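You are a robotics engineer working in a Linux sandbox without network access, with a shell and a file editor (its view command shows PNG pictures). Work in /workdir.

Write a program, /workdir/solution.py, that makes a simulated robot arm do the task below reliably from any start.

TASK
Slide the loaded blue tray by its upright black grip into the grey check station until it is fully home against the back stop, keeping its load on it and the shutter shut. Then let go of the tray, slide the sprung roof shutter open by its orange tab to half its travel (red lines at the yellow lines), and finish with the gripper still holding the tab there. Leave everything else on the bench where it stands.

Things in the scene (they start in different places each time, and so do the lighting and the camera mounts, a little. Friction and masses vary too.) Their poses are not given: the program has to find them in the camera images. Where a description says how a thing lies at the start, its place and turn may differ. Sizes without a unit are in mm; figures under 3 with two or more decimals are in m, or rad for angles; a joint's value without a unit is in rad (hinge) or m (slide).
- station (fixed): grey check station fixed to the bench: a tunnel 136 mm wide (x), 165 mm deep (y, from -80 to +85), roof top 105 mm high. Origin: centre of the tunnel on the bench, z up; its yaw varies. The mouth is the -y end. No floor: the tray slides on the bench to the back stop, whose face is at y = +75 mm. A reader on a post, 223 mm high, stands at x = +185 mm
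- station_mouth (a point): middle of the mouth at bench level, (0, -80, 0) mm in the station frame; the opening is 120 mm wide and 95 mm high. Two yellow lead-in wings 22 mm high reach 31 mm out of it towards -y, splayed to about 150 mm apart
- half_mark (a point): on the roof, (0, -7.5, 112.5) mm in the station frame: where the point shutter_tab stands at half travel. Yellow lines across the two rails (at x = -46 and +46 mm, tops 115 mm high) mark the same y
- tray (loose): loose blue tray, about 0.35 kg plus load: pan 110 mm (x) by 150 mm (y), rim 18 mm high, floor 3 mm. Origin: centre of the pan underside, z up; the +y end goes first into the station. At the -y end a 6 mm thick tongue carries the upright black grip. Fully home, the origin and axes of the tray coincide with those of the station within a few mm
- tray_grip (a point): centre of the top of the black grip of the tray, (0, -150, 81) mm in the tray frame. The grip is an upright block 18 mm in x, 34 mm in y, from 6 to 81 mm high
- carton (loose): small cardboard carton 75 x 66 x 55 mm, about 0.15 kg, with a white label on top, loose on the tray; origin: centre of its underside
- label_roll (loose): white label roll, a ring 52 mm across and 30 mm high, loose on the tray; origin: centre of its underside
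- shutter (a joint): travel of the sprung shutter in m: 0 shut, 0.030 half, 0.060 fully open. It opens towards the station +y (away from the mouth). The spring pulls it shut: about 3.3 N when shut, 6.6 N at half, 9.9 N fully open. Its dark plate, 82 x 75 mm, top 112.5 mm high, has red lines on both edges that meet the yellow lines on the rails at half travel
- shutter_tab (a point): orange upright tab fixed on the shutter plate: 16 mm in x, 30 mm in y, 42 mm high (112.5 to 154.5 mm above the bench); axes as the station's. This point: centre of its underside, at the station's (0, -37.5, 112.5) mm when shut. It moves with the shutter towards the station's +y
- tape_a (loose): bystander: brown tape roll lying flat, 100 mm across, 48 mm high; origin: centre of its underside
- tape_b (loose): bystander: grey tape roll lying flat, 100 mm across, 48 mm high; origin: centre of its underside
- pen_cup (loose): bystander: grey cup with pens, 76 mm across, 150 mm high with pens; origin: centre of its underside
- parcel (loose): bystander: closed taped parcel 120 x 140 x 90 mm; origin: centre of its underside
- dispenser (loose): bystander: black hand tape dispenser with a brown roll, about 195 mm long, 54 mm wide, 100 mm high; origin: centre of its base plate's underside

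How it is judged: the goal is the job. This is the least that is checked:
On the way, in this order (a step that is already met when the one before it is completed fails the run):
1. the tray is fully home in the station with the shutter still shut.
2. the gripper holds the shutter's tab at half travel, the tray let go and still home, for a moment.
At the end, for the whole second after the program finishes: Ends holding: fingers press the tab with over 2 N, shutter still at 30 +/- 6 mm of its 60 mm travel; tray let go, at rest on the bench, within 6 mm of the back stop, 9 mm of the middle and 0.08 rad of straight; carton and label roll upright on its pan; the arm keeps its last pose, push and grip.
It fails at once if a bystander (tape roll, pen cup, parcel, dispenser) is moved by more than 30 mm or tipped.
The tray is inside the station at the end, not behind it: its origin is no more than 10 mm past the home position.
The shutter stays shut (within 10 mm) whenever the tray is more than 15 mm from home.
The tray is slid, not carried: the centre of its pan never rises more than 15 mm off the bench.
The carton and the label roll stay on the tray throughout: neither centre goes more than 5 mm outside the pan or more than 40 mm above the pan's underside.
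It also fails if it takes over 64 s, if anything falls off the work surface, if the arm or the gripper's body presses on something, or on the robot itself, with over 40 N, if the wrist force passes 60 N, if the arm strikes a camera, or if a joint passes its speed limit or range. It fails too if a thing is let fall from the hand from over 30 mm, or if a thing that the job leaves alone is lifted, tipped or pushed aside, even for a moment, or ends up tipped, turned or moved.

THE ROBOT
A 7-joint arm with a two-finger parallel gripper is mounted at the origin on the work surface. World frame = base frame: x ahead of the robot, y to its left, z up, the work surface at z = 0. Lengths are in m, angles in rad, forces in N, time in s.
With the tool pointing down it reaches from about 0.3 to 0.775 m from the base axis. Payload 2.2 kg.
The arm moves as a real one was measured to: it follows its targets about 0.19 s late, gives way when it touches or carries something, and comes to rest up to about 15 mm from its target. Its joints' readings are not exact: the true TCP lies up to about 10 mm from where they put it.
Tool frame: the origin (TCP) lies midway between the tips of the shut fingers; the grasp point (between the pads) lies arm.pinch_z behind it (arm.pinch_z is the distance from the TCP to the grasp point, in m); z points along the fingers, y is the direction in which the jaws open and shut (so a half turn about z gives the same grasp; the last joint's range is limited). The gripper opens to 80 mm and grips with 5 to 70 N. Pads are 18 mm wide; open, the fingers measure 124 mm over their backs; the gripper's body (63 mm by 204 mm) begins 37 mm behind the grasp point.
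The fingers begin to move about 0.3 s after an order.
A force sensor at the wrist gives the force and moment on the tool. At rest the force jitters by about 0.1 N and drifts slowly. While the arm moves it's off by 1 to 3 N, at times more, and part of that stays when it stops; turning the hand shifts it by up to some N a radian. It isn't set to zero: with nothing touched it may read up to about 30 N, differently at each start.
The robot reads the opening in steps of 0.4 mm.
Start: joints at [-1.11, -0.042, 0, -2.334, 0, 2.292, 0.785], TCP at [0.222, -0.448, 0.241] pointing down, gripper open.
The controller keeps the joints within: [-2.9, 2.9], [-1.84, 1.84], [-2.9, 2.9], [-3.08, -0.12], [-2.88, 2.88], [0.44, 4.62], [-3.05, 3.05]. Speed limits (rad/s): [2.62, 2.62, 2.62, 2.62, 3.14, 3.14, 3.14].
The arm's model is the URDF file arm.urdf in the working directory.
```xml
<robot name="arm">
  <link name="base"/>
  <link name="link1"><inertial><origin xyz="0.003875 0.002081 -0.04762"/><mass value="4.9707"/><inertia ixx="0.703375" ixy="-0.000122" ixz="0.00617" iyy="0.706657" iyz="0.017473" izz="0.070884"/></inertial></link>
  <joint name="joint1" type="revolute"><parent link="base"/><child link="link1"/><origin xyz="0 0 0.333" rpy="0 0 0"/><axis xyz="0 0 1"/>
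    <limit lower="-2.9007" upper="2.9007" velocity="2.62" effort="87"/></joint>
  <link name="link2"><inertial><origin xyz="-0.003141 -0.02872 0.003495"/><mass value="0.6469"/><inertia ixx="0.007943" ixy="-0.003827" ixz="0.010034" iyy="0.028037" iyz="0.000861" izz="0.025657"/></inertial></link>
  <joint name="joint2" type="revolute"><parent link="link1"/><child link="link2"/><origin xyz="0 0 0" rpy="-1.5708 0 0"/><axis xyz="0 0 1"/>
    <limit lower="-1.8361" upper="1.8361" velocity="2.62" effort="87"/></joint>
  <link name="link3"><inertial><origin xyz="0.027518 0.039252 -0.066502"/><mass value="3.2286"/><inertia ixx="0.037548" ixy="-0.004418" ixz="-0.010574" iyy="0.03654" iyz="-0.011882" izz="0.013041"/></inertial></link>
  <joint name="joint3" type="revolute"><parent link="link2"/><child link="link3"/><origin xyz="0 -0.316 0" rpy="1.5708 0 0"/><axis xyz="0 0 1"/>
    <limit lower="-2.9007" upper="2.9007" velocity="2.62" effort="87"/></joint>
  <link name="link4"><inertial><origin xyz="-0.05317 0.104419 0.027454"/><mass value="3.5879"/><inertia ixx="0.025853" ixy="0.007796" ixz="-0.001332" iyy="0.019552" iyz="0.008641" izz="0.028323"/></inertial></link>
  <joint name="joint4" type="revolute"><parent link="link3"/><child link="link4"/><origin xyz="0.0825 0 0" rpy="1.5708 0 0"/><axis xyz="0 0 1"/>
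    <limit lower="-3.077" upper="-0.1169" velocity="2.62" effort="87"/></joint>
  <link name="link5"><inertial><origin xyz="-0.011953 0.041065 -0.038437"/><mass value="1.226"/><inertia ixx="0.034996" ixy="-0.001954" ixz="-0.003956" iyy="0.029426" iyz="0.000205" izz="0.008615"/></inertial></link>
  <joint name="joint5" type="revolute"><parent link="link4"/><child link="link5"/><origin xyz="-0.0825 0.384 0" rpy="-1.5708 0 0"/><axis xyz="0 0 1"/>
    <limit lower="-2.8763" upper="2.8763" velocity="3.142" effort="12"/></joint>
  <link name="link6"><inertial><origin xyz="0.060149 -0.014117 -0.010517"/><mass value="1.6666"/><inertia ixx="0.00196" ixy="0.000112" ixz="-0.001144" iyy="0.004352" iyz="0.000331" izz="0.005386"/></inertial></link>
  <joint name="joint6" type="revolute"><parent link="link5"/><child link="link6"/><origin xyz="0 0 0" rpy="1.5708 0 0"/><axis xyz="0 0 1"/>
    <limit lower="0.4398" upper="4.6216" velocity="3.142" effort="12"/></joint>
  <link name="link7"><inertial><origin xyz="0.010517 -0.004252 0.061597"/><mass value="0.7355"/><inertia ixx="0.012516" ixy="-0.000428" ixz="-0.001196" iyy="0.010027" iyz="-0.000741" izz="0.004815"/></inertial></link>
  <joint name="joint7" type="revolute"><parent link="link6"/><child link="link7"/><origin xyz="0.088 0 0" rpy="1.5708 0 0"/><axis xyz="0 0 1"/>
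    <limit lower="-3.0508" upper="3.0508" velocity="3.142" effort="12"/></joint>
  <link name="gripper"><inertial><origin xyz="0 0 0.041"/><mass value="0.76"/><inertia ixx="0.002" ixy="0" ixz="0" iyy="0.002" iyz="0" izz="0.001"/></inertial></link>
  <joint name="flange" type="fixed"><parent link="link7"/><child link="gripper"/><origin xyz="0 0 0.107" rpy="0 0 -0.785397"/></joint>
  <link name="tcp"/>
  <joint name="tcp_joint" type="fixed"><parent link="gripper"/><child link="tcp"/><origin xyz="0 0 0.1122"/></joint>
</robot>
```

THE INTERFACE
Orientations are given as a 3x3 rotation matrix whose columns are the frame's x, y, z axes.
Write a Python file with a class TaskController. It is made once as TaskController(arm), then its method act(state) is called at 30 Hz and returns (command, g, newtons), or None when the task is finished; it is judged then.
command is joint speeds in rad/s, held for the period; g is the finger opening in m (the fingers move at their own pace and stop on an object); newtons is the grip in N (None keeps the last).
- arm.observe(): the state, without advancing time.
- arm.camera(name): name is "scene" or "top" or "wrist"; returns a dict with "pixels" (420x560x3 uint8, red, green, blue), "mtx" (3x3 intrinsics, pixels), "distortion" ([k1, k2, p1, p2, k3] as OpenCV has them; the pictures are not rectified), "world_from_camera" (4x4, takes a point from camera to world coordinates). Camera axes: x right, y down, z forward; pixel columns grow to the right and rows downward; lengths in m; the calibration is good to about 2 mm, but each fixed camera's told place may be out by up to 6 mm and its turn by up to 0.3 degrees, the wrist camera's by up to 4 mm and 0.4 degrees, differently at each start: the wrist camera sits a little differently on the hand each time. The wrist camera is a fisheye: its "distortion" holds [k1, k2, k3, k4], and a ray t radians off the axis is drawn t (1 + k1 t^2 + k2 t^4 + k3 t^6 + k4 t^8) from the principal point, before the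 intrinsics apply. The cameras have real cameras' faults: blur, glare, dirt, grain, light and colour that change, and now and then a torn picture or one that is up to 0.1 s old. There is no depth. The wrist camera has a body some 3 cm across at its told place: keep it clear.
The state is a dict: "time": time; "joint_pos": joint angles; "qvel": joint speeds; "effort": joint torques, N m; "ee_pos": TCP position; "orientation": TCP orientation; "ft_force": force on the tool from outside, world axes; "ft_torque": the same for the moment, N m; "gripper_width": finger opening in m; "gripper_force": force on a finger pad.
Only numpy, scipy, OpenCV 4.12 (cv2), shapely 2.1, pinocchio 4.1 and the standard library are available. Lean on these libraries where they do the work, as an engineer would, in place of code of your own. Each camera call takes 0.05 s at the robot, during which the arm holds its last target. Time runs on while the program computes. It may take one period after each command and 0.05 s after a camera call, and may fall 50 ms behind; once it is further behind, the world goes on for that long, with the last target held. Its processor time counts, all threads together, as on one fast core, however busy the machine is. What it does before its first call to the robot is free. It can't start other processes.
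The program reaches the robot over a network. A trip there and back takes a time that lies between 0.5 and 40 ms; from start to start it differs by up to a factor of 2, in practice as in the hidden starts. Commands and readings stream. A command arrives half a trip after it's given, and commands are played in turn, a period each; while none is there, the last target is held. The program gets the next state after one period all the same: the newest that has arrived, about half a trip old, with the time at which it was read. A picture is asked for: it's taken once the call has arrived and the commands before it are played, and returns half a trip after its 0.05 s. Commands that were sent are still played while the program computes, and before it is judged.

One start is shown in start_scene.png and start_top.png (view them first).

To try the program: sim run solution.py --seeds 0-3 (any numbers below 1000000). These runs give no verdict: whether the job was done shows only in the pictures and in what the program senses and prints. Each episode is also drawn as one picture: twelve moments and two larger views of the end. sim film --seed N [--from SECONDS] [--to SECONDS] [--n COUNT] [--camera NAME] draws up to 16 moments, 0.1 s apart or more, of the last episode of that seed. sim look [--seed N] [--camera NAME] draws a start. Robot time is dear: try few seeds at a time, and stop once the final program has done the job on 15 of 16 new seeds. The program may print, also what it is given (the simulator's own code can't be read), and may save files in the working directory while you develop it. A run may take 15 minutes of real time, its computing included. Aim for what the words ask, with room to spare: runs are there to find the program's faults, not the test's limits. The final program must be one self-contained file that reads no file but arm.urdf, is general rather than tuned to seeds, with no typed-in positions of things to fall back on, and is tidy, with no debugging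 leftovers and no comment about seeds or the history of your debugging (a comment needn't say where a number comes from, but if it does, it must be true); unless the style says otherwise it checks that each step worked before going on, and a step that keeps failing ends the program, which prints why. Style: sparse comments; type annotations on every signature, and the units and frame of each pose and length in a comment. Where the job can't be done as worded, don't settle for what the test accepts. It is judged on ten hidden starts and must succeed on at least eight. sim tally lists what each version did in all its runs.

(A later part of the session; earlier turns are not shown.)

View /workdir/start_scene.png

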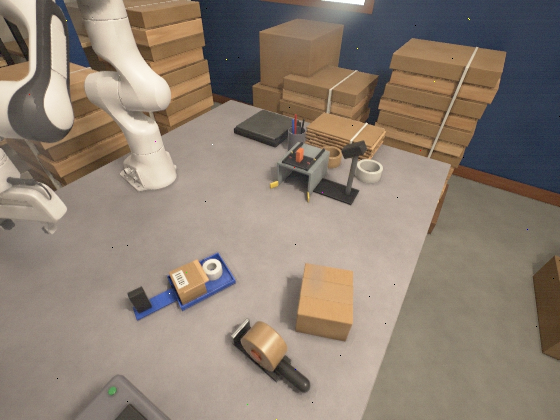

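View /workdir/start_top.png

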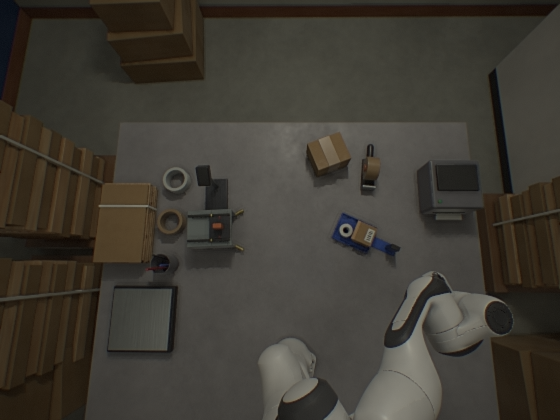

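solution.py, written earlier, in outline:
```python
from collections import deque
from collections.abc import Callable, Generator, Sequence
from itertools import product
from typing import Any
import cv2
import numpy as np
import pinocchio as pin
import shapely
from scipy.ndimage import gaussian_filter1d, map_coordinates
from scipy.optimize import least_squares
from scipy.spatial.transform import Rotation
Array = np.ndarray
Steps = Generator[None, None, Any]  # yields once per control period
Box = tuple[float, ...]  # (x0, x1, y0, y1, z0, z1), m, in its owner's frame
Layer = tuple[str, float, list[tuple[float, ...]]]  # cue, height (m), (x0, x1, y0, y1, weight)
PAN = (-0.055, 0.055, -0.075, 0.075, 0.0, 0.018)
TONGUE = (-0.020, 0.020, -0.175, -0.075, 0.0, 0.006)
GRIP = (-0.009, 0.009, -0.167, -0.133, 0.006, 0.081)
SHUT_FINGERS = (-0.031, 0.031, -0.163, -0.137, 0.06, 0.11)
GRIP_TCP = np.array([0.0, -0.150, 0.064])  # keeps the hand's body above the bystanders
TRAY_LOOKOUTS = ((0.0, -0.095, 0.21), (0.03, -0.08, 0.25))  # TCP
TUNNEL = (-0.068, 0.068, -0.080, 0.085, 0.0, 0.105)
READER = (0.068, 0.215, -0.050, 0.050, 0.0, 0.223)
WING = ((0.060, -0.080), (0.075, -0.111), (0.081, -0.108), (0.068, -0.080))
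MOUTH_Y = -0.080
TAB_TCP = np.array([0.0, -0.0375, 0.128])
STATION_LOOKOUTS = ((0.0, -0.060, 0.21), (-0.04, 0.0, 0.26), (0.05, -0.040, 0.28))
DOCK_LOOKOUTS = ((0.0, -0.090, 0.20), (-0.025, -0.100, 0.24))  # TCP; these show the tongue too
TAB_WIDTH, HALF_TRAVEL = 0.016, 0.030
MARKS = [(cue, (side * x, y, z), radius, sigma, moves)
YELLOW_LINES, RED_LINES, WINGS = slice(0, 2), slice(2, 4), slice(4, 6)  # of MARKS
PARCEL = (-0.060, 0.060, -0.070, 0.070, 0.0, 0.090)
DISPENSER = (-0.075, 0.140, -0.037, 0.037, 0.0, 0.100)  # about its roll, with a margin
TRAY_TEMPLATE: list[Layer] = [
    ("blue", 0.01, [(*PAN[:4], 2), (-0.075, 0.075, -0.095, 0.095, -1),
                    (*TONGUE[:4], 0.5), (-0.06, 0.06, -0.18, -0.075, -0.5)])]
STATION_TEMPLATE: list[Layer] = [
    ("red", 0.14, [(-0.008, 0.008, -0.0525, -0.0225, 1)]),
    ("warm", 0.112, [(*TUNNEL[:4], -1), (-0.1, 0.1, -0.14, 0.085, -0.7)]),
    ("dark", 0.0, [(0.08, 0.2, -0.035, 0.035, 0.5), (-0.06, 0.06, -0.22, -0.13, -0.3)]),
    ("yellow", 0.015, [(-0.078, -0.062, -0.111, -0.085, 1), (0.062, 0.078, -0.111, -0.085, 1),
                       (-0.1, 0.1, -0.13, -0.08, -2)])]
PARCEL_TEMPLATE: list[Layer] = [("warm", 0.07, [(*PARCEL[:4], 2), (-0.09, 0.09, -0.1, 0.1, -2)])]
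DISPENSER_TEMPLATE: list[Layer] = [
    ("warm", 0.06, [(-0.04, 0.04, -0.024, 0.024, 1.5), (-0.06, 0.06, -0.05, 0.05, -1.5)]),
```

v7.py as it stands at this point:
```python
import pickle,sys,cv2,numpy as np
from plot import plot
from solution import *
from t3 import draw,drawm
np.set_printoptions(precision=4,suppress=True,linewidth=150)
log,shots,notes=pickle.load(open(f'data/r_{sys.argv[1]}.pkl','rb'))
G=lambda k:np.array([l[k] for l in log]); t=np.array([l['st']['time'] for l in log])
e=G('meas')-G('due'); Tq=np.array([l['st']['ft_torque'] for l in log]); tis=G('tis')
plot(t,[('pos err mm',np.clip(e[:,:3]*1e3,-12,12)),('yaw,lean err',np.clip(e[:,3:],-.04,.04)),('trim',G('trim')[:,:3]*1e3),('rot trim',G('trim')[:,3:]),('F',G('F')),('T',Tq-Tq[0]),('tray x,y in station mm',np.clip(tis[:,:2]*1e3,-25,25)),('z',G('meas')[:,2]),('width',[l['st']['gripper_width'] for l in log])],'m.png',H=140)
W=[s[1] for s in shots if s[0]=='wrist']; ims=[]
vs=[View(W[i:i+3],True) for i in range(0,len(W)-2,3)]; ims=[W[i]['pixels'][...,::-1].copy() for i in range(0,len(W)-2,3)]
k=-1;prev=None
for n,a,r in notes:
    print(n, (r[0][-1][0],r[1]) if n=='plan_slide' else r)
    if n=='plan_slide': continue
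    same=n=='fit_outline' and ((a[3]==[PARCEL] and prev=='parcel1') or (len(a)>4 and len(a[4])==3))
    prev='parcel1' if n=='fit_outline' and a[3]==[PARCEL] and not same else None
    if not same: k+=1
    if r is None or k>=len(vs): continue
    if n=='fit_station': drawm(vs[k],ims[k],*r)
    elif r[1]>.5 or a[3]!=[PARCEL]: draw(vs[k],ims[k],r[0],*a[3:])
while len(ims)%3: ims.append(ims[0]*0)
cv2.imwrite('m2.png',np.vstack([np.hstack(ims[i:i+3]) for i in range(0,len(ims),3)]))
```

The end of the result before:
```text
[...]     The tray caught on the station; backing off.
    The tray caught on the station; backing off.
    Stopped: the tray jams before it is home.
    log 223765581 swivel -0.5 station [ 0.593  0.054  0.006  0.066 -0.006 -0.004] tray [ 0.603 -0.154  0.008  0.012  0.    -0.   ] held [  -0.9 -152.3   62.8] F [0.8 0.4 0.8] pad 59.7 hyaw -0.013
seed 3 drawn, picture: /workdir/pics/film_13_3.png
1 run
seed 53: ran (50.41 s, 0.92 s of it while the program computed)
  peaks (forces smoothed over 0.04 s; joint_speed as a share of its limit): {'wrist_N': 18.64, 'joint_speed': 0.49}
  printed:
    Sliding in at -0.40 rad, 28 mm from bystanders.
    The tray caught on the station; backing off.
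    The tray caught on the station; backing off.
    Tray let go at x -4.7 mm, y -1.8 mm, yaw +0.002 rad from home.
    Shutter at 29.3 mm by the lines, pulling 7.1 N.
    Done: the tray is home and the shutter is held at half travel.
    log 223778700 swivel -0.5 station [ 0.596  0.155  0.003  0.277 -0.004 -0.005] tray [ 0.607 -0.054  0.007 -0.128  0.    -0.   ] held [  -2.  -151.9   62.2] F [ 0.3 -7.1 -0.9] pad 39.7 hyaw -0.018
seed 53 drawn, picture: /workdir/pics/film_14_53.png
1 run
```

```bash
cd /workdir; cat > t10.py <<'E'
import pickle,sys,numpy as np
np.set_printoptions(precision=3,suppress=True,linewidth=170)
log,shots,notes=pickle.load(open(f'data/r_{sys.argv[1]}.pkl','rb'))
for l in log[::5]:
    if l['st']['gripper_force']>45 and l['tis'][1]>-.2 and abs(l['tis'][0])<.07 and l['tis'][1]<-.1: 
        t=l['tis']; print(round(l['st']['time'],1),(t[:2]*1e3).round(1),t[2].round(3),'noseL',((t[0]-.055*np.cos(t[2])-.075*np.sin(t[2]))*1e3).round(1),((t[1]-.055*np.sin(t[2])+.075*np.cos(t[2]))*1e3).round(1),'noseR',((t[0]+.055*np.cos(t[2])-.075*np.sin(t[2]))*1e3).round(1),((t[1]+.055*np.sin(t[2])+.075*np.cos(t[2]))*1e3).round(1),l['F'].round(1),round(l['st']['ft_torque'][2]-log[0]['st']['ft_torque'][2],2))
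E
python3 t10.py 223765581 | awk 'NR%1==0' | head -60; echo; python3 t10.py 223778700; python3 v7.py 223778700
```

View /workdir/m.png

```text
Traceback (most recent call last):
  File "/workdir/t10.py", line 3, in <module>
    log,shots,notes=pickle.load(open(f'data/r_{sys.argv[1]}.pkl','rb'))
                    ~~~~~~~~~~~^^^^^^^^^^^^^^^^^^^^^^^^^^^^^^^^^^^^^^^^
ModuleNotFoundError: No module named 'program'
Traceback (most recent call last):
  File "/workdir/t10.py", line 3, in <module>
    log,shots,notes=pickle.load(open(f'data/r_{sys.argv[1]}.pkl','rb'))
                    ~~~~~~~~~~~^^^^^^^^^^^^^^^^^^^^^^^^^^^^^^^^^^^^^^^^
ModuleNotFoundError: No module named 'program'
Traceback (most recent call last):
  File "/workdir/v7.py", line 6, in <module>
    log,shots,notes=pickle.load(open(f'data/r_{sys.argv[1]}.pkl','rb'))
                    ~~~~~~~~~~~^^^^^^^^^^^^^^^^^^^^^^^^^^^^^^^^^^^^^^^^
ModuleNotFoundError: No module named 'program'
```

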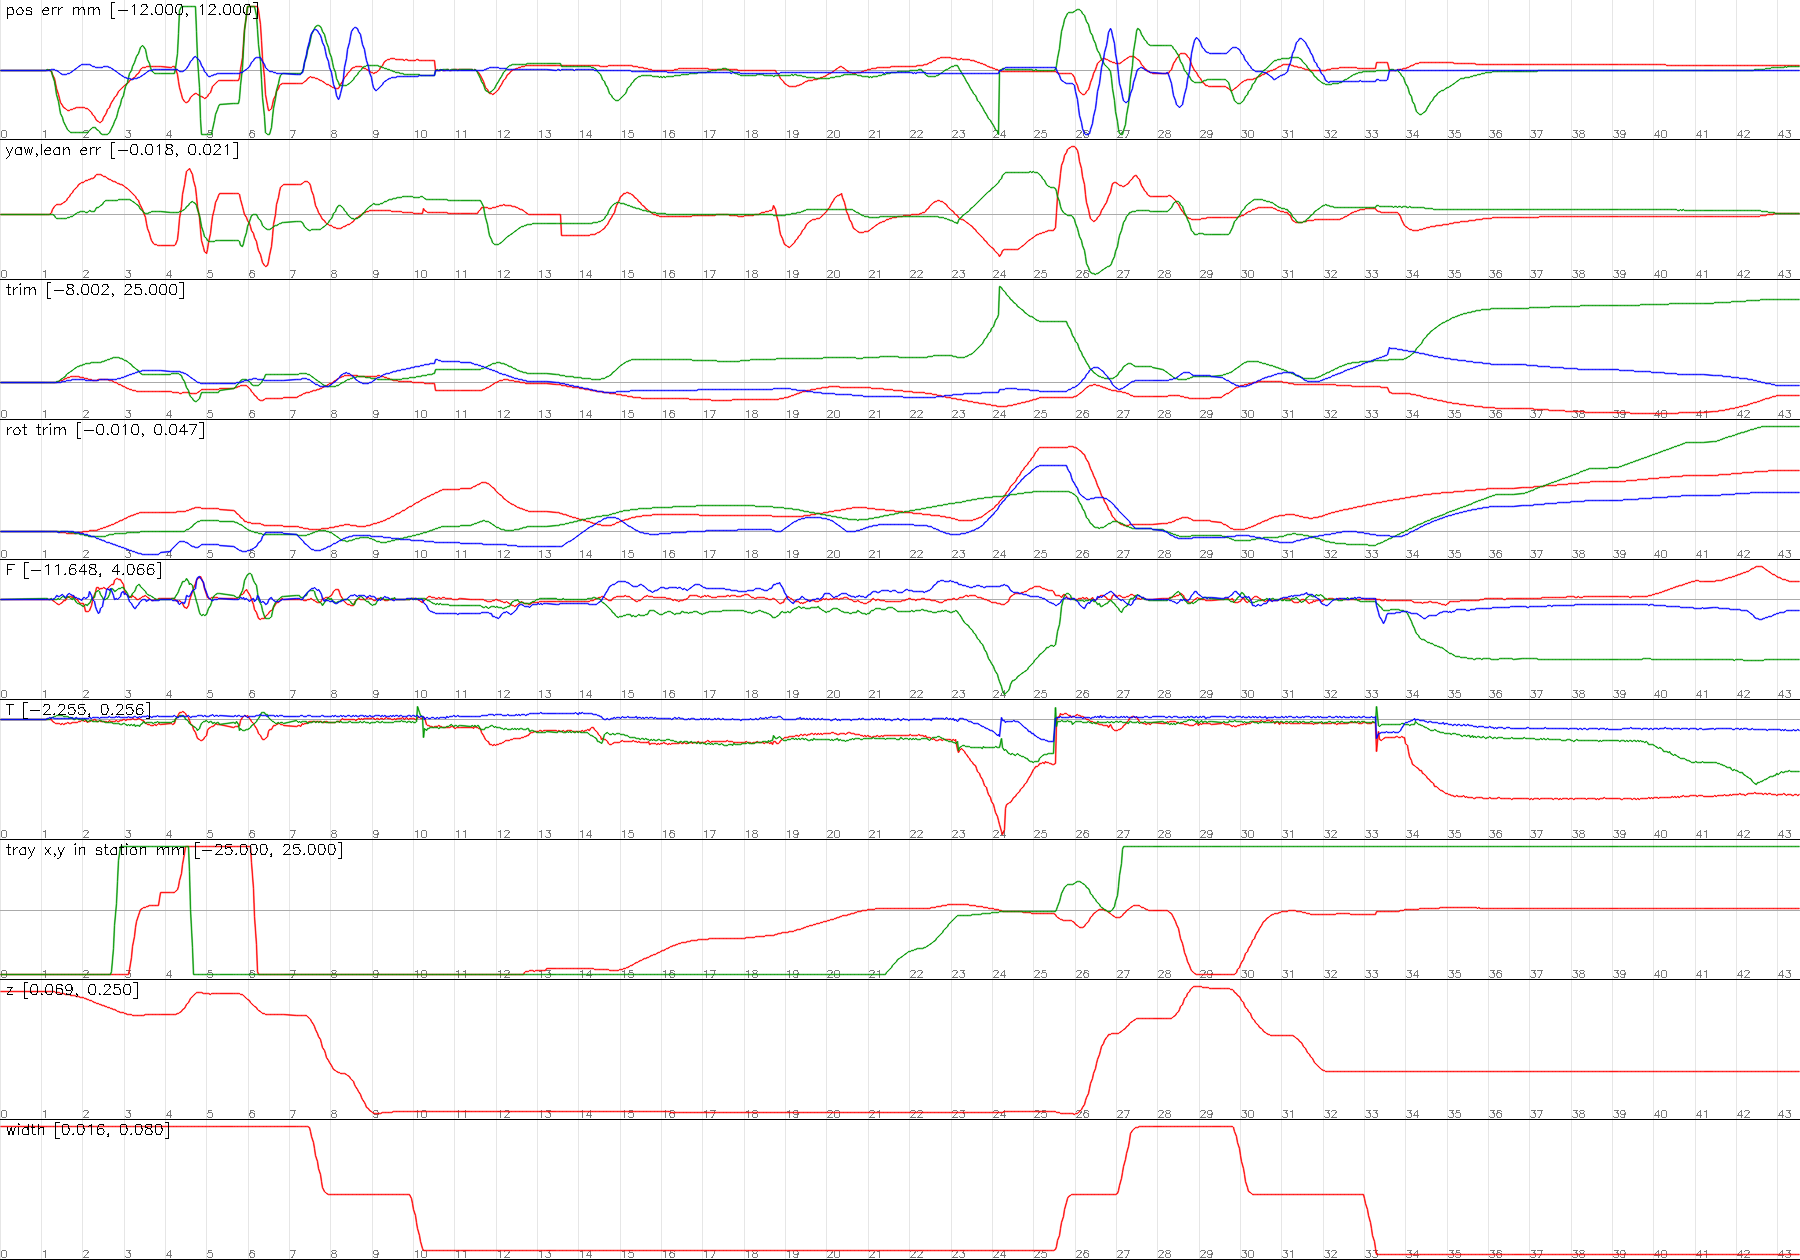

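```bash
cd /workdir; echo "from solution import *" > program.py; python3 t10.py 223765581 | head -75; echo; python3 t10.py 223778700 | head -120; sed -i 's/drawm(vs\[k\],ims\[k\],\*r)/drawm(vs[k],ims[k],*r[:2])/' v7.py; python3 v7.py 223778700
```

```text
18.2 [  -6.3 -197.7] -0.046 noseL -57.8 -120.2 noseR 52.0 -125.3 [ 0.6 -2.3  1.9] -0.03
18.4 [  -6.2 -190.6] -0.045 noseL -57.7 -113.2 noseR 52.1 -118.1 [ 0.2 -1.3  2.2] -0.03
18.6 [  -5.7 -183.6] -0.047 noseL -57.1 -106.1 noseR 52.8 -111.2 [ 0.2 -1.4  2. ] -0.03
18.7 [  -5.1 -177.1] -0.048 noseL -56.4 -99.5 noseR 53.4 -104.8 [ 0.1 -1.4  1.4] -0.04
18.9 [  -4.7 -170.9] -0.05 noseL -55.9 -93.3 noseR 54.0 -98.8 [-0.  -1.5  1.4] -0.05
19.1 [  -4.7 -165.2] -0.049 noseL -56.0 -87.7 noseR 53.9 -93.0 [ 0.  -1.9  1.9] 0.12
19.2 [  -6.3 -161.4] -0.045 noseL -57.8 -84.0 noseR 52.1 -88.9 [-0.6 -3.2  1.8] 0.18
19.4 [  -7.7 -157.1] -0.042 noseL -59.5 -79.9 noseR 50.4 -84.5 [-1.4 -4.2  2.1] 0.28
19.6 [  -9.2 -153.3] -0.04 noseL -61.1 -76.1 noseR 48.8 -80.5 [-2.1 -5.8  2.1] 0.28
19.7 [  -9.6 -152.8] -0.045 noseL -61.1 -75.4 noseR 48.8 -80.4 [-2.4 -8.   2.1] 0.3
19.9 [  -9.9 -152.3] -0.05 noseL -61.1 -74.6 noseR 48.8 -80.2 [ -3.1 -10.8   2.3] 0.28
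20.1 [ -10.1 -152.2] -0.051 noseL -61.2 -74.5 noseR 48.7 -80.1 [ -4.  -12.1   2.1] 0.22
20.2 [  -8.9 -152.4] -0.051 noseL -60.1 -74.7 noseR 49.8 -80.3 [ -4.4 -11.6   1.3] 0.46
20.4 [  -8.1 -153.2] -0.046 noseL -59.6 -75.7 noseR 50.3 -80.8 [-5.2 -9.9  1.5] 0.55
20.6 [  -6.9 -154.1] -0.038 noseL -59.1 -77.1 noseR 50.9 -81.3 [-4.7 -5.6  1.8] 0.63
20.7 [  -5.5 -155.8] -0.03 noseL -58.3 -79.2 noseR 51.6 -82.5 [-4.8 -0.9  2.1] 0.75
20.9 [  -2.8 -164.9] -0.034 noseL -55.2 -88.1 noseR 54.7 -91.9 [-3.3  1.1  1.3] 0.41
21.1 [   1.8 -181.2] -0.056 noseL -48.9 -103.2 noseR 60.9 -109.4 [-0.8  1.8  0.2] 0.03
21.2 [   2.5 -196.5] -0.068 noseL -47.3 -117.9 noseR 62.5 -125.4 [0.6 1.6 0.6] -0.01
23.1 [  -2.3 -198.5] -0.036 noseL -54.5 -121.6 noseR 55.4 -125.6 [ 0.6 -1.6  2. ] -0.03
23.2 [  -2.3 -192.2] -0.038 noseL -54.4 -115.2 noseR 55.5 -119.4 [ 0.2 -1.6  1.8] -0.04
23.4 [  -2. -186.] -0.042 noseL -53.8 -108.8 noseR 56.1 -113.4 [ 0.8 -1.8  1.7] -0.06
23.6 [  -1.6 -179.9] -0.046 noseL -53.1 -102.5 noseR 56.8 -107.5 [ 0.4 -1.6  1.3] -0.06
23.7 [  -1.1 -173.8] -0.048 noseL -52.4 -96.2 noseR 57.5 -101.5 [ 0.2 -1.6  1.5] -0.05
23.9 [  -2.3 -169.2] -0.044 noseL -53.9 -91.8 noseR 56.0 -96.7 [-0.3 -2.2  1.9] 0.14
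24.1 [  -3.8 -165. ] -0.042 noseL -55.6 -87.8 noseR 54.3 -92.4 [-0.9 -3.2  2.1] 0.27
24.2 [  -5.2 -160.2] -0.038 noseL -57.3 -83.2 noseR 52.6 -87.4 [-2.  -4.3  2.3] 0.43
24.4 [  -6.6 -155.1] -0.034 noseL -59.1 -78.3 noseR 50.9 -82.0 [-3.1 -5.4  2.6] 0.65
24.6 [  -7.4 -153.7] -0.036 noseL -59.6 -76.7 noseR 50.3 -80.7 [-4.4 -8.8  3. ] 0.62
24.7 [  -7.8 -153.3] -0.04 noseL -59.7 -76.1 noseR 50.2 -80.5 [ -4.6 -11.3   2.8] 0.57
24.9 [  -7.7 -153.3] -0.041 noseL -59.6 -76.1 noseR 50.3 -80.6 [ -4.8 -11.8   2. ] 0.59
25.1 [  -7.4 -153.4] -0.042 noseL -59.1 -76.2 noseR 50.8 -80.8 [ -5.  -10.5   1.7] 0.67
25.2 [  -6.7 -153.9] -0.043 noseL -58.4 -76.6 noseR 51.5 -81.3 [-5.2 -6.8  1.9] 0.75
25.4 [  -5.7 -154.9] -0.038 noseL -57.8 -77.9 noseR 52.1 -82.1 [-4.9 -2.   1.8] 0.85
25.6 [  -3.8 -160.6] -0.036 noseL -56.0 -83.6 noseR 53.9 -87.6 [-4.5  1.2  2.3] 0.7
25.7 [   0.5 -175.3] -0.054 noseL -50.4 -97.5 noseR 59.4 -103.4 [-2.1  1.2  0.7] 0.15
25.9 [   3.9 -191.5] -0.072 noseL -45.5 -112.7 noseR 64.2 -120.6 [-0.1  1.4  1. ] -0.04
27.9 [   3.3 -194.6] -0.04 noseL -48.7 -117.5 noseR 61.2 -121.9 [ 0.4 -1.8  1.7] -0.02
28.1 [   3.3 -188.4] -0.043 noseL -48.4 -111.1 noseR 61.5 -115.8 [ 0.6 -1.6  1.1] -0.04
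28.2 [   3.3 -182.3] -0.047 noseL -48.1 -104.8 noseR 61.8 -109.9 [ 0.6 -1.9  1. ] -0.04
28.4 [   1.9 -177.7] -0.045 noseL -49.7 -100.3 noseR 60.2 -105.2 [-0.4 -2.5  1.8] 0.13
28.6 [   0.3 -173.4] -0.043 noseL -51.4 -96.1 noseR 58.5 -100.9 [-0.7 -3.1  1.9] 0.24
28.7 [  -1.3 -168.4] -0.039 noseL -53.3 -91.3 noseR 56.7 -95.7 [-1.9 -4.2  2. ] 0.41
28.9 [  -2.8 -163.1] -0.035 noseL -55.1 -86.3 noseR 54.8 -90.1 [-3.  -5.3  2.7] 0.6
29.1 [  -4.1 -157.9] -0.03 noseL -56.8 -81.3 noseR 53.1 -84.6 [-4.1 -6.8  2.9] 0.82
29.2 [  -5.2 -154.4] -0.029 noseL -58.0 -77.8 noseR 51.9 -81.0 [-5.3 -8.5  3.1] 0.87
29.4 [  -5.4 -154.1] -0.033 noseL -57.9 -77.3 noseR 52.0 -80.9 [ -5.8 -11.5   3.4] 0.89
29.6 [  -5.6 -154.1] -0.035 noseL -57.9 -77.2 noseR 52.0 -81.1 [ -5.8 -11.5   3.1] 0.9
29.7 [  -5.4 -154.2] -0.038 noseL -57.5 -77.2 noseR 52.4 -81.3 [-5.8 -9.8  2.8] 0.95
29.9 [  -5.1 -154.4] -0.04 noseL -57.0 -77.3 noseR 52.9 -81.7 [-5.2 -6.8  2.1] 0.99
30.1 [  -4.7 -155.1] -0.04 noseL -56.7 -78.0 noseR 53.2 -82.3 [-5.2 -1.7  2. ] 1.03
30.2 [  -3.3 -161.3] -0.042 noseL -55.1 -84.1 noseR 54.8 -88.7 [-4.9  1.1  1.9] 0.75
30.4 [   1.1 -177.4] -0.063 noseL -49.0 -99.1 noseR 60.7 -106.0 [-2.8  0.2  0.4] 0.12
30.6 [   4.8 -193.6] -0.081 noseL -43.9 -114.4 noseR 65.7 -123.3 [ 0.5  0.1 -0.5] -0.05

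16.4 [ -44.1 -199.8] -0.404 noseL -65.1 -109.2 noseR 36.0 -152.4 [-0.3 -2.4  2.2] 0.17
16.6 [ -41.1 -194.4] -0.403 noseL -62.2 -103.9 noseR 39.0 -147.0 [ 0.  -2.4  2.3] 0.15
16.7 [ -38.5 -187.9] -0.402 noseL -59.8 -97.3 noseR 41.5 -140.4 [ 0.7 -2.   2.4] 0.16
16.9 [ -36.4 -181.4] -0.401 noseL -57.7 -90.9 noseR 43.5 -133.8 [ 0.6 -2.   2.4] 0.15
17.1 [ -34.5 -175.4] -0.401 noseL -55.9 -84.9 noseR 45.4 -127.8 [ 0.  -2.1  2.1] 0.13
17.2 [ -32.6 -169.6] -0.401 noseL -53.9 -79.1 noseR 47.3 -122.1 [ 0.4 -1.8  2.1] 0.12
17.4 [ -30.5 -163.9] -0.401 noseL -51.8 -73.3 noseR 49.4 -116.3 [ 0.2 -2.2  2. ] 0.12
17.6 [ -28.3 -158.2] -0.401 noseL -49.6 -67.7 noseR 51.6 -110.6 [ 0.5 -2.3  1.8] 0.12
17.7 [ -26.1 -152.6] -0.401 noseL -47.5 -62.1 noseR 53.8 -105.0 [ 0.4 -2.3  1.5] 0.12
17.9 [ -24.2 -147.2] -0.401 noseL -45.5 -56.7 noseR 55.7 -99.6 [ 0.2 -1.9  1.7] 0.08
18.1 [ -22.8 -142.2] -0.401 noseL -44.1 -51.7 noseR 57.1 -94.6 [ 0.4 -2.   1.6] 0.09
18.2 [ -21.7 -137.8] -0.401 noseL -43.1 -47.3 noseR 58.2 -90.2 [ 0.7 -1.7  1.5] 0.08
18.4 [ -21.2 -134.4] -0.401 noseL -42.6 -43.9 noseR 58.7 -86.8 [ 0.9 -2.8  1.7] 0.12
18.6 [ -21.4 -134.1] -0.401 noseL -42.8 -43.5 noseR 58.5 -86.5 [ 0.8 -3.4  1.4] 0.1
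18.7 [ -21.7 -133.5] -0.402 noseL -43.0 -42.9 noseR 58.3 -86.0 [ 0.6 -4.   1.7] 0.1
18.9 [ -21.9 -132.8] -0.401 noseL -43.2 -42.2 noseR 58.0 -85.2 [ 0.1 -4.4  1.6] 0.11
19.1 [ -22.1 -132.2] -0.398 noseL -43.7 -41.7 noseR 57.7 -84.4 [-0.4 -4.9  1.1] 0.1
19.2 [ -22.9 -130.7] -0.384 noseL -45.8 -40.6 noseR 56.2 -81.8 [-1.  -5.5  0.6] -0.14
19.4 [ -22.1 -132.1] -0.363 noseL -46.8 -42.4 noseR 56.0 -81.5 [-1.4 -7.7  0.5] -0.21
19.6 [ -20.3 -134.4] -0.327 noseL -48.3 -45.7 noseR 55.9 -81.1 [ -1.4 -10.6   0.4] -0.27
19.7 [ -19.3 -136. ] -0.281 noseL -51.4 -48.7 noseR 54.3 -79.2 [ -1.5 -14.    1.4] -0.31
19.9 [ -16.5 -138.3] -0.256 noseL -50.7 -51.8 noseR 55.7 -79.6 [ -1.4 -16.9   2.8] 0.06
20.1 [ -17.2 -138.3] -0.259 noseL -51.1 -51.7 noseR 55.2 -79.9 [ -0.9 -13.7   2.2] 0.0
20.2 [ -18.4 -137.4] -0.283 noseL -50.3 -50.1 noseR 55.3 -80.7 [ -0.4 -12.2   2.7] 0.09
20.4 [ -20.2 -134.7] -0.324 noseL -48.5 -46.1 noseR 55.8 -81.1 [ -0.4 -11.1   2.2] 0.21
20.6 [ -21.8 -132. ] -0.363 noseL -46.6 -42.4 noseR 56.2 -81.4 [-1.5 -9.1  1.9] 0.31
20.7 [ -20.5 -133. ] -0.372 noseL -44.5 -43.1 noseR 58.0 -83.1 [-3.1 -5.2  3.4] 0.76
20.9 [ -20.8 -134.4] -0.376 noseL -44.4 -44.5 noseR 57.9 -84.9 [-2.3  0.2  3.6] 0.59
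21.1 [ -22.5 -143.5] -0.393 noseL -44.5 -53.2 noseR 57.1 -95.3 [-0.5  2.9  2.7] 0.26
21.2 [ -28.8 -160.3] -0.412 noseL -49.2 -69.6 noseR 51.6 -113.6 [0.1 2.8 1.1] 0.24
21.4 [ -37.7 -177.4] -0.42 noseL -57.4 -86.5 noseR 43.1 -131.3 [ 0.5  1.6 -0.6] 0.23
21.6 [ -44.4 -189.5] -0.42 noseL -64.1 -98.6 noseR 36.4 -143.4 [-0.1  0.9 -1. ] 0.26
21.7 [ -47.3 -196.2] -0.416 noseL -67.4 -105.4 noseR 33.3 -149.8 [ 0.   0.7 -1. ] 0.27
21.9 [ -48.1 -199.7] -0.411 noseL -68.6 -108.9 noseR 32.2 -152.8 [-0.3  0.8 -1.1] 0.27
23.6 [ -50.  -199.7] -0.407 noseL -70.8 -109.0 noseR 30.2 -152.6 [ 0.9 -2.3  0.7] 0.16
23.7 [ -48.  -193.1] -0.405 noseL -69.0 -102.5 noseR 32.1 -145.8 [ 0.5 -1.8 -0.1] 0.18
23.9 [ -45.  -185.8] -0.401 noseL -66.3 -95.3 noseR 34.9 -138.3 [ 0.9 -1.1 -0. ] 0.17
24.1 [ -42.  -179.2] -0.399 noseL -63.5 -88.7 noseR 37.9 -131.5 [ 0.3 -1.5 -0.2] 0.17
24.2 [ -39.2 -173.4] -0.398 noseL -60.9 -83.0 noseR 40.5 -125.6 [ 0.2 -1.9  0.4] 0.17
24.4 [ -36.6 -168. ] -0.398 noseL -58.2 -77.5 noseR 43.2 -120.1 [ 0.3 -1.9  0.6] 0.2
24.6 [ -33.9 -162.4] -0.398 noseL -55.6 -71.9 noseR 45.8 -114.5 [ 0.4 -1.7  0.5] 0.19
24.7 [ -31.3 -156.6] -0.398 noseL -52.9 -66.2 noseR 48.5 -108.8 [-0.2 -1.6  0.4] 0.19
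24.9 [ -28.8 -151.1] -0.399 noseL -50.4 -60.6 noseR 51.0 -103.3 [ 0.5 -1.1  0.3] 0.18
25.1 [ -27.  -145.7] -0.4 noseL -48.5 -55.2 noseR 52.8 -98.0 [ 0.7 -1.2 -0.1] 0.16
25.2 [ -25.7 -140.9] -0.402 noseL -47.0 -50.4 noseR 54.2 -93.4 [ 0.3 -1.4 -0.3] 0.14
25.4 [ -24.7 -136.8] -0.403 noseL -45.9 -46.3 noseR 55.3 -89.4 [ 0.6 -1.4  0.4] 0.12
25.6 [ -24.  -133.5] -0.404 noseL -45.1 -42.9 noseR 56.0 -86.1 [ 0.7 -1.1  0.2] 0.1
25.7 [ -23.7 -131.3] -0.403 noseL -44.9 -40.7 noseR 56.3 -83.9 [ 0.6 -1.8 -0. ] 0.1
25.9 [ -23.9 -131.1] -0.404 noseL -45.0 -40.5 noseR 56.2 -83.7 [ 0.8 -2.3 -0.3] 0.08
26.1 [ -23.9 -131. ] -0.404 noseL -45.0 -40.4 noseR 56.1 -83.6 [ 0.7 -2.7 -0.1] 0.08
26.2 [ -24.5 -129.4] -0.397 noseL -46.2 -39.0 noseR 55.2 -81.5 [ 0.6 -2.6 -0.5] 0.07
26.4 [ -24.6 -129.3] -0.382 noseL -47.7 -39.2 noseR 54.4 -80.2 [ 0.  -5.3 -0.9] -0.23
26.6 [ -23.3 -131.2] -0.352 noseL -49.1 -41.9 noseR 54.2 -79.8 [-0.2 -7.5  0. ] -0.3
26.7 [ -21.5 -133.6] -0.311 noseL -50.8 -45.3 noseR 53.9 -79.0 [ -1.  -10.5   0.3] -0.43
26.9 [ -19.5 -135.7] -0.269 noseL -52.6 -48.8 noseR 53.4 -78.0 [ -0.1 -14.5   1.2] -0.63
27.1 [ -17.  -137.9] -0.246 noseL -52.0 -51.8 noseR 54.6 -78.6 [  0.8 -16.7   2.2] -0.26
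27.2 [ -17.5 -138. ] -0.25 noseL -52.2 -51.7 noseR 54.4 -79.0 [  0.3 -13.4   1.4] -0.29
27.4 [ -18.6 -137.2] -0.272 noseL -51.4 -50.2 noseR 54.6 -79.8 [  0.5 -11.    1.5] -0.17
27.6 [ -20.6 -134.7] -0.313 noseL -49.8 -46.4 noseR 54.8 -80.2 [  0.9 -10.4   1.6] -0.12
27.7 [ -22.9 -131.4] -0.361 noseL -47.9 -41.8 noseR 55.0 -80.6 [ 0.7 -8.7  0.6] -0.07
27.9 [ -21.6 -132. ] -0.374 noseL -45.5 -42.1 noseR 56.9 -82.2 [-1.4 -5.6  1.6] 0.47
28.1 [ -21.9 -133. ] -0.376 noseL -45.5 -43.0 noseR 56.8 -83.4 [-1.3 -0.8  1.1] 0.44
28.2 [ -23.4 -139.8] -0.387 noseL -46.0 -49.5 noseR 55.8 -91.1 [-0.2  2.6  1.6] 0.25
28.4 [ -29.8 -155.1] -0.4 noseL -51.3 -64.6 noseR 50.0 -107.4 [ 0.3  1.9 -0.1] 0.25
28.6 [ -38.7 -172.8] -0.409 noseL -59.3 -82.1 noseR 41.6 -125.8 [ 0.6  1.1 -1. ] 0.24
28.7 [ -45.4 -186.2] -0.413 noseL -65.7 -95.4 noseR 35.1 -139.5 [ 0.   0.8 -1.5] 0.26
28.9 [ -47.9 -194. ] -0.411 noseL -68.3 -103.3 noseR 32.5 -147.3 [ 0.   0.5 -2.3] 0.26
29.1 [ -48.2 -198.4] -0.408 noseL -68.9 -107.8 noseR 32.1 -151.5 [-0.2  0.4 -2.3] 0.27
30.7 [ -56.9 -197.3] -0.403 noseL -78.2 -106.7 noseR 23.1 -149.8 [ 0.6 -1.2 -1.8] 0.14
30.9 [ -54.6 -191.2] -0.397 noseL -76.3 -100.8 noseR 25.1 -143.3 [ 0.6 -1.4 -1.8] 0.17
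31.1 [ -51.4 -185.5] -0.395 noseL -73.4 -95.1 noseR 28.2 -137.4 [ 0.2 -1.3 -1.7] 0.2
31.2 [ -48.2 -180.3] -0.394 noseL -70.2 -90.0 noseR 31.4 -132.2 [ 0.2 -1.2 -2. ] 0.22
31.4 [ -44.9 -175.3] -0.394 noseL -66.9 -84.9 noseR 34.7 -127.2 [ 0.5 -1.1 -1.6] 0.21
31.6 [ -41.7 -170.2] -0.396 noseL -63.6 -79.8 noseR 37.9 -122.2 [-0.1 -1.  -1.4] 0.21
31.7 [ -38.7 -164.8] -0.397 noseL -60.4 -74.4 noseR 41.1 -116.9 [ 0.6 -1.2 -1.2] 0.19
31.9 [ -35.8 -159.2] -0.398 noseL -57.4 -68.7 noseR 44.0 -111.4 [ 0.3 -1.1 -1.5] 0.21
32.1 [ -33.3 -153.6] -0.399 noseL -54.8 -63.1 noseR 46.6 -105.9 [ 0.3 -1.1 -1.4] 0.2
32.2 [ -31.3 -148.2] -0.4 noseL -52.7 -57.7 noseR 48.6 -100.5 [ 0.6 -0.9 -1.3] 0.19
32.4 [ -30.  -143.1] -0.402 noseL -51.2 -52.5 noseR 50.0 -95.6 [ 0.7 -0.9 -1.3] 0.15
32.6 [ -29.  -138.7] -0.403 noseL -50.1 -48.1 noseR 51.1 -91.3 [ 0.6 -0.8 -1.5] 0.13
32.7 [ -28.2 -134.9] -0.404 noseL -49.3 -44.3 noseR 51.9 -87.5 [ 0.4 -1.1 -1.3] 0.13
32.9 [ -27.6 -131.9] -0.404 noseL -48.8 -41.3 noseR 52.4 -84.5 [ 0.7 -1.1 -1.6] 0.13
33.1 [ -27.2 -130.1] -0.404 noseL -48.3 -39.5 noseR 52.9 -82.7 [ 0.7 -1.1 -1.7] 0.09
33.2 [ -27.1 -129.7] -0.404 noseL -48.2 -39.1 noseR 53.0 -82.3 [ 0.9 -1.1 -1.6] 0.07
33.4 [ -27.1 -128.8] -0.403 noseL -48.2 -38.3 noseR 52.9 -81.4 [ 1.4 -1.3 -1.9] -0.09
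33.6 [ -25.8 -127.2] -0.391 noseL -48.0 -36.9 noseR 53.7 -78.8 [ 2.1 -1.1 -3.6] -0.14
33.7 [ -24.2 -125.6] -0.361 noseL -49.1 -36.0 noseR 53.8 -74.8 [ 2.2 -1.1 -3.4] -0.17
33.9 [ -21.9 -123.1] -0.317 noseL -50.8 -34.7 noseR 53.7 -69.0 [ 2.1 -1.6 -3.3] -0.16
34.1 [ -19.4 -119.1] -0.269 noseL -52.5 -32.2 noseR 53.6 -61.5 [ 2.3 -1.8 -3.2] -0.17
34.2 [ -16.7 -112.9] -0.223 noseL -53.7 -27.6 noseR 53.6 -51.9 [ 2.7 -2.1 -2.8] -0.18
34.4 [ -14.  -104.4] -0.183 noseL -54.5 -20.6 noseR 53.7 -40.6 [ 2.8 -1.8 -3.1] -0.23
fit_station (array([ 0.5965,  0.1552,  0.0027,  0.2761, -0.0018, -0.0037]), np.float64(-0.00028958094346146764), array([ True,  True,  True,  True,  True,  True]))
fit_outline (array([ 0.7482, -0.1503,  0.0049, -0.1555, -0.001 ,  0.0063]), np.float64(0.9897959183673469))
fit_outline (array([ 0.7553, -0.1606,  0.0007,  1.4206, -0.004 ,  0.0006]), np.float64(0.5))
fit_outline (array([ 0.496 , -0.1231,  0.0059,  0.2803, -0.0004, -0.    ]), np.float64(0.990990990990991))
plan_slide (array([-0.0479, -0.2041, -0.4   ]), np.float64(0.027931021220582122))
fit_outline (array([ 0.4961, -0.1224,  0.0062,  0.2982,  0.    , -0.0001]), np.float64(1.0))
plan_slide (array([-0.0479, -0.2041, -0.4   ]), np.float64(0.027931021220582122))
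fit_outline (array([ 0.6073, -0.0538,  0.0071, -0.1281,  0.    , -0.0002]), np.float64(1.0))
fit_station (array([ 0.5962,  0.1546,  0.0026,  0.2768, -0.0038, -0.0054]), np.float64(-0.00011996544030945263), array([ True,  True,  True,  True,  True,  True]))
fit_outline (array([ 0.5922,  0.1516,  0.0028,  0.2788, -0.0038, -0.0054]), np.float64(1.0))
fit_station (array([ 0.5966,  0.156 ,  0.0035,  0.2775, -0.005 , -0.0072]), np.float64(0.02927141310424966), array([ True,  True,  True,  True,  True,  True]))
```

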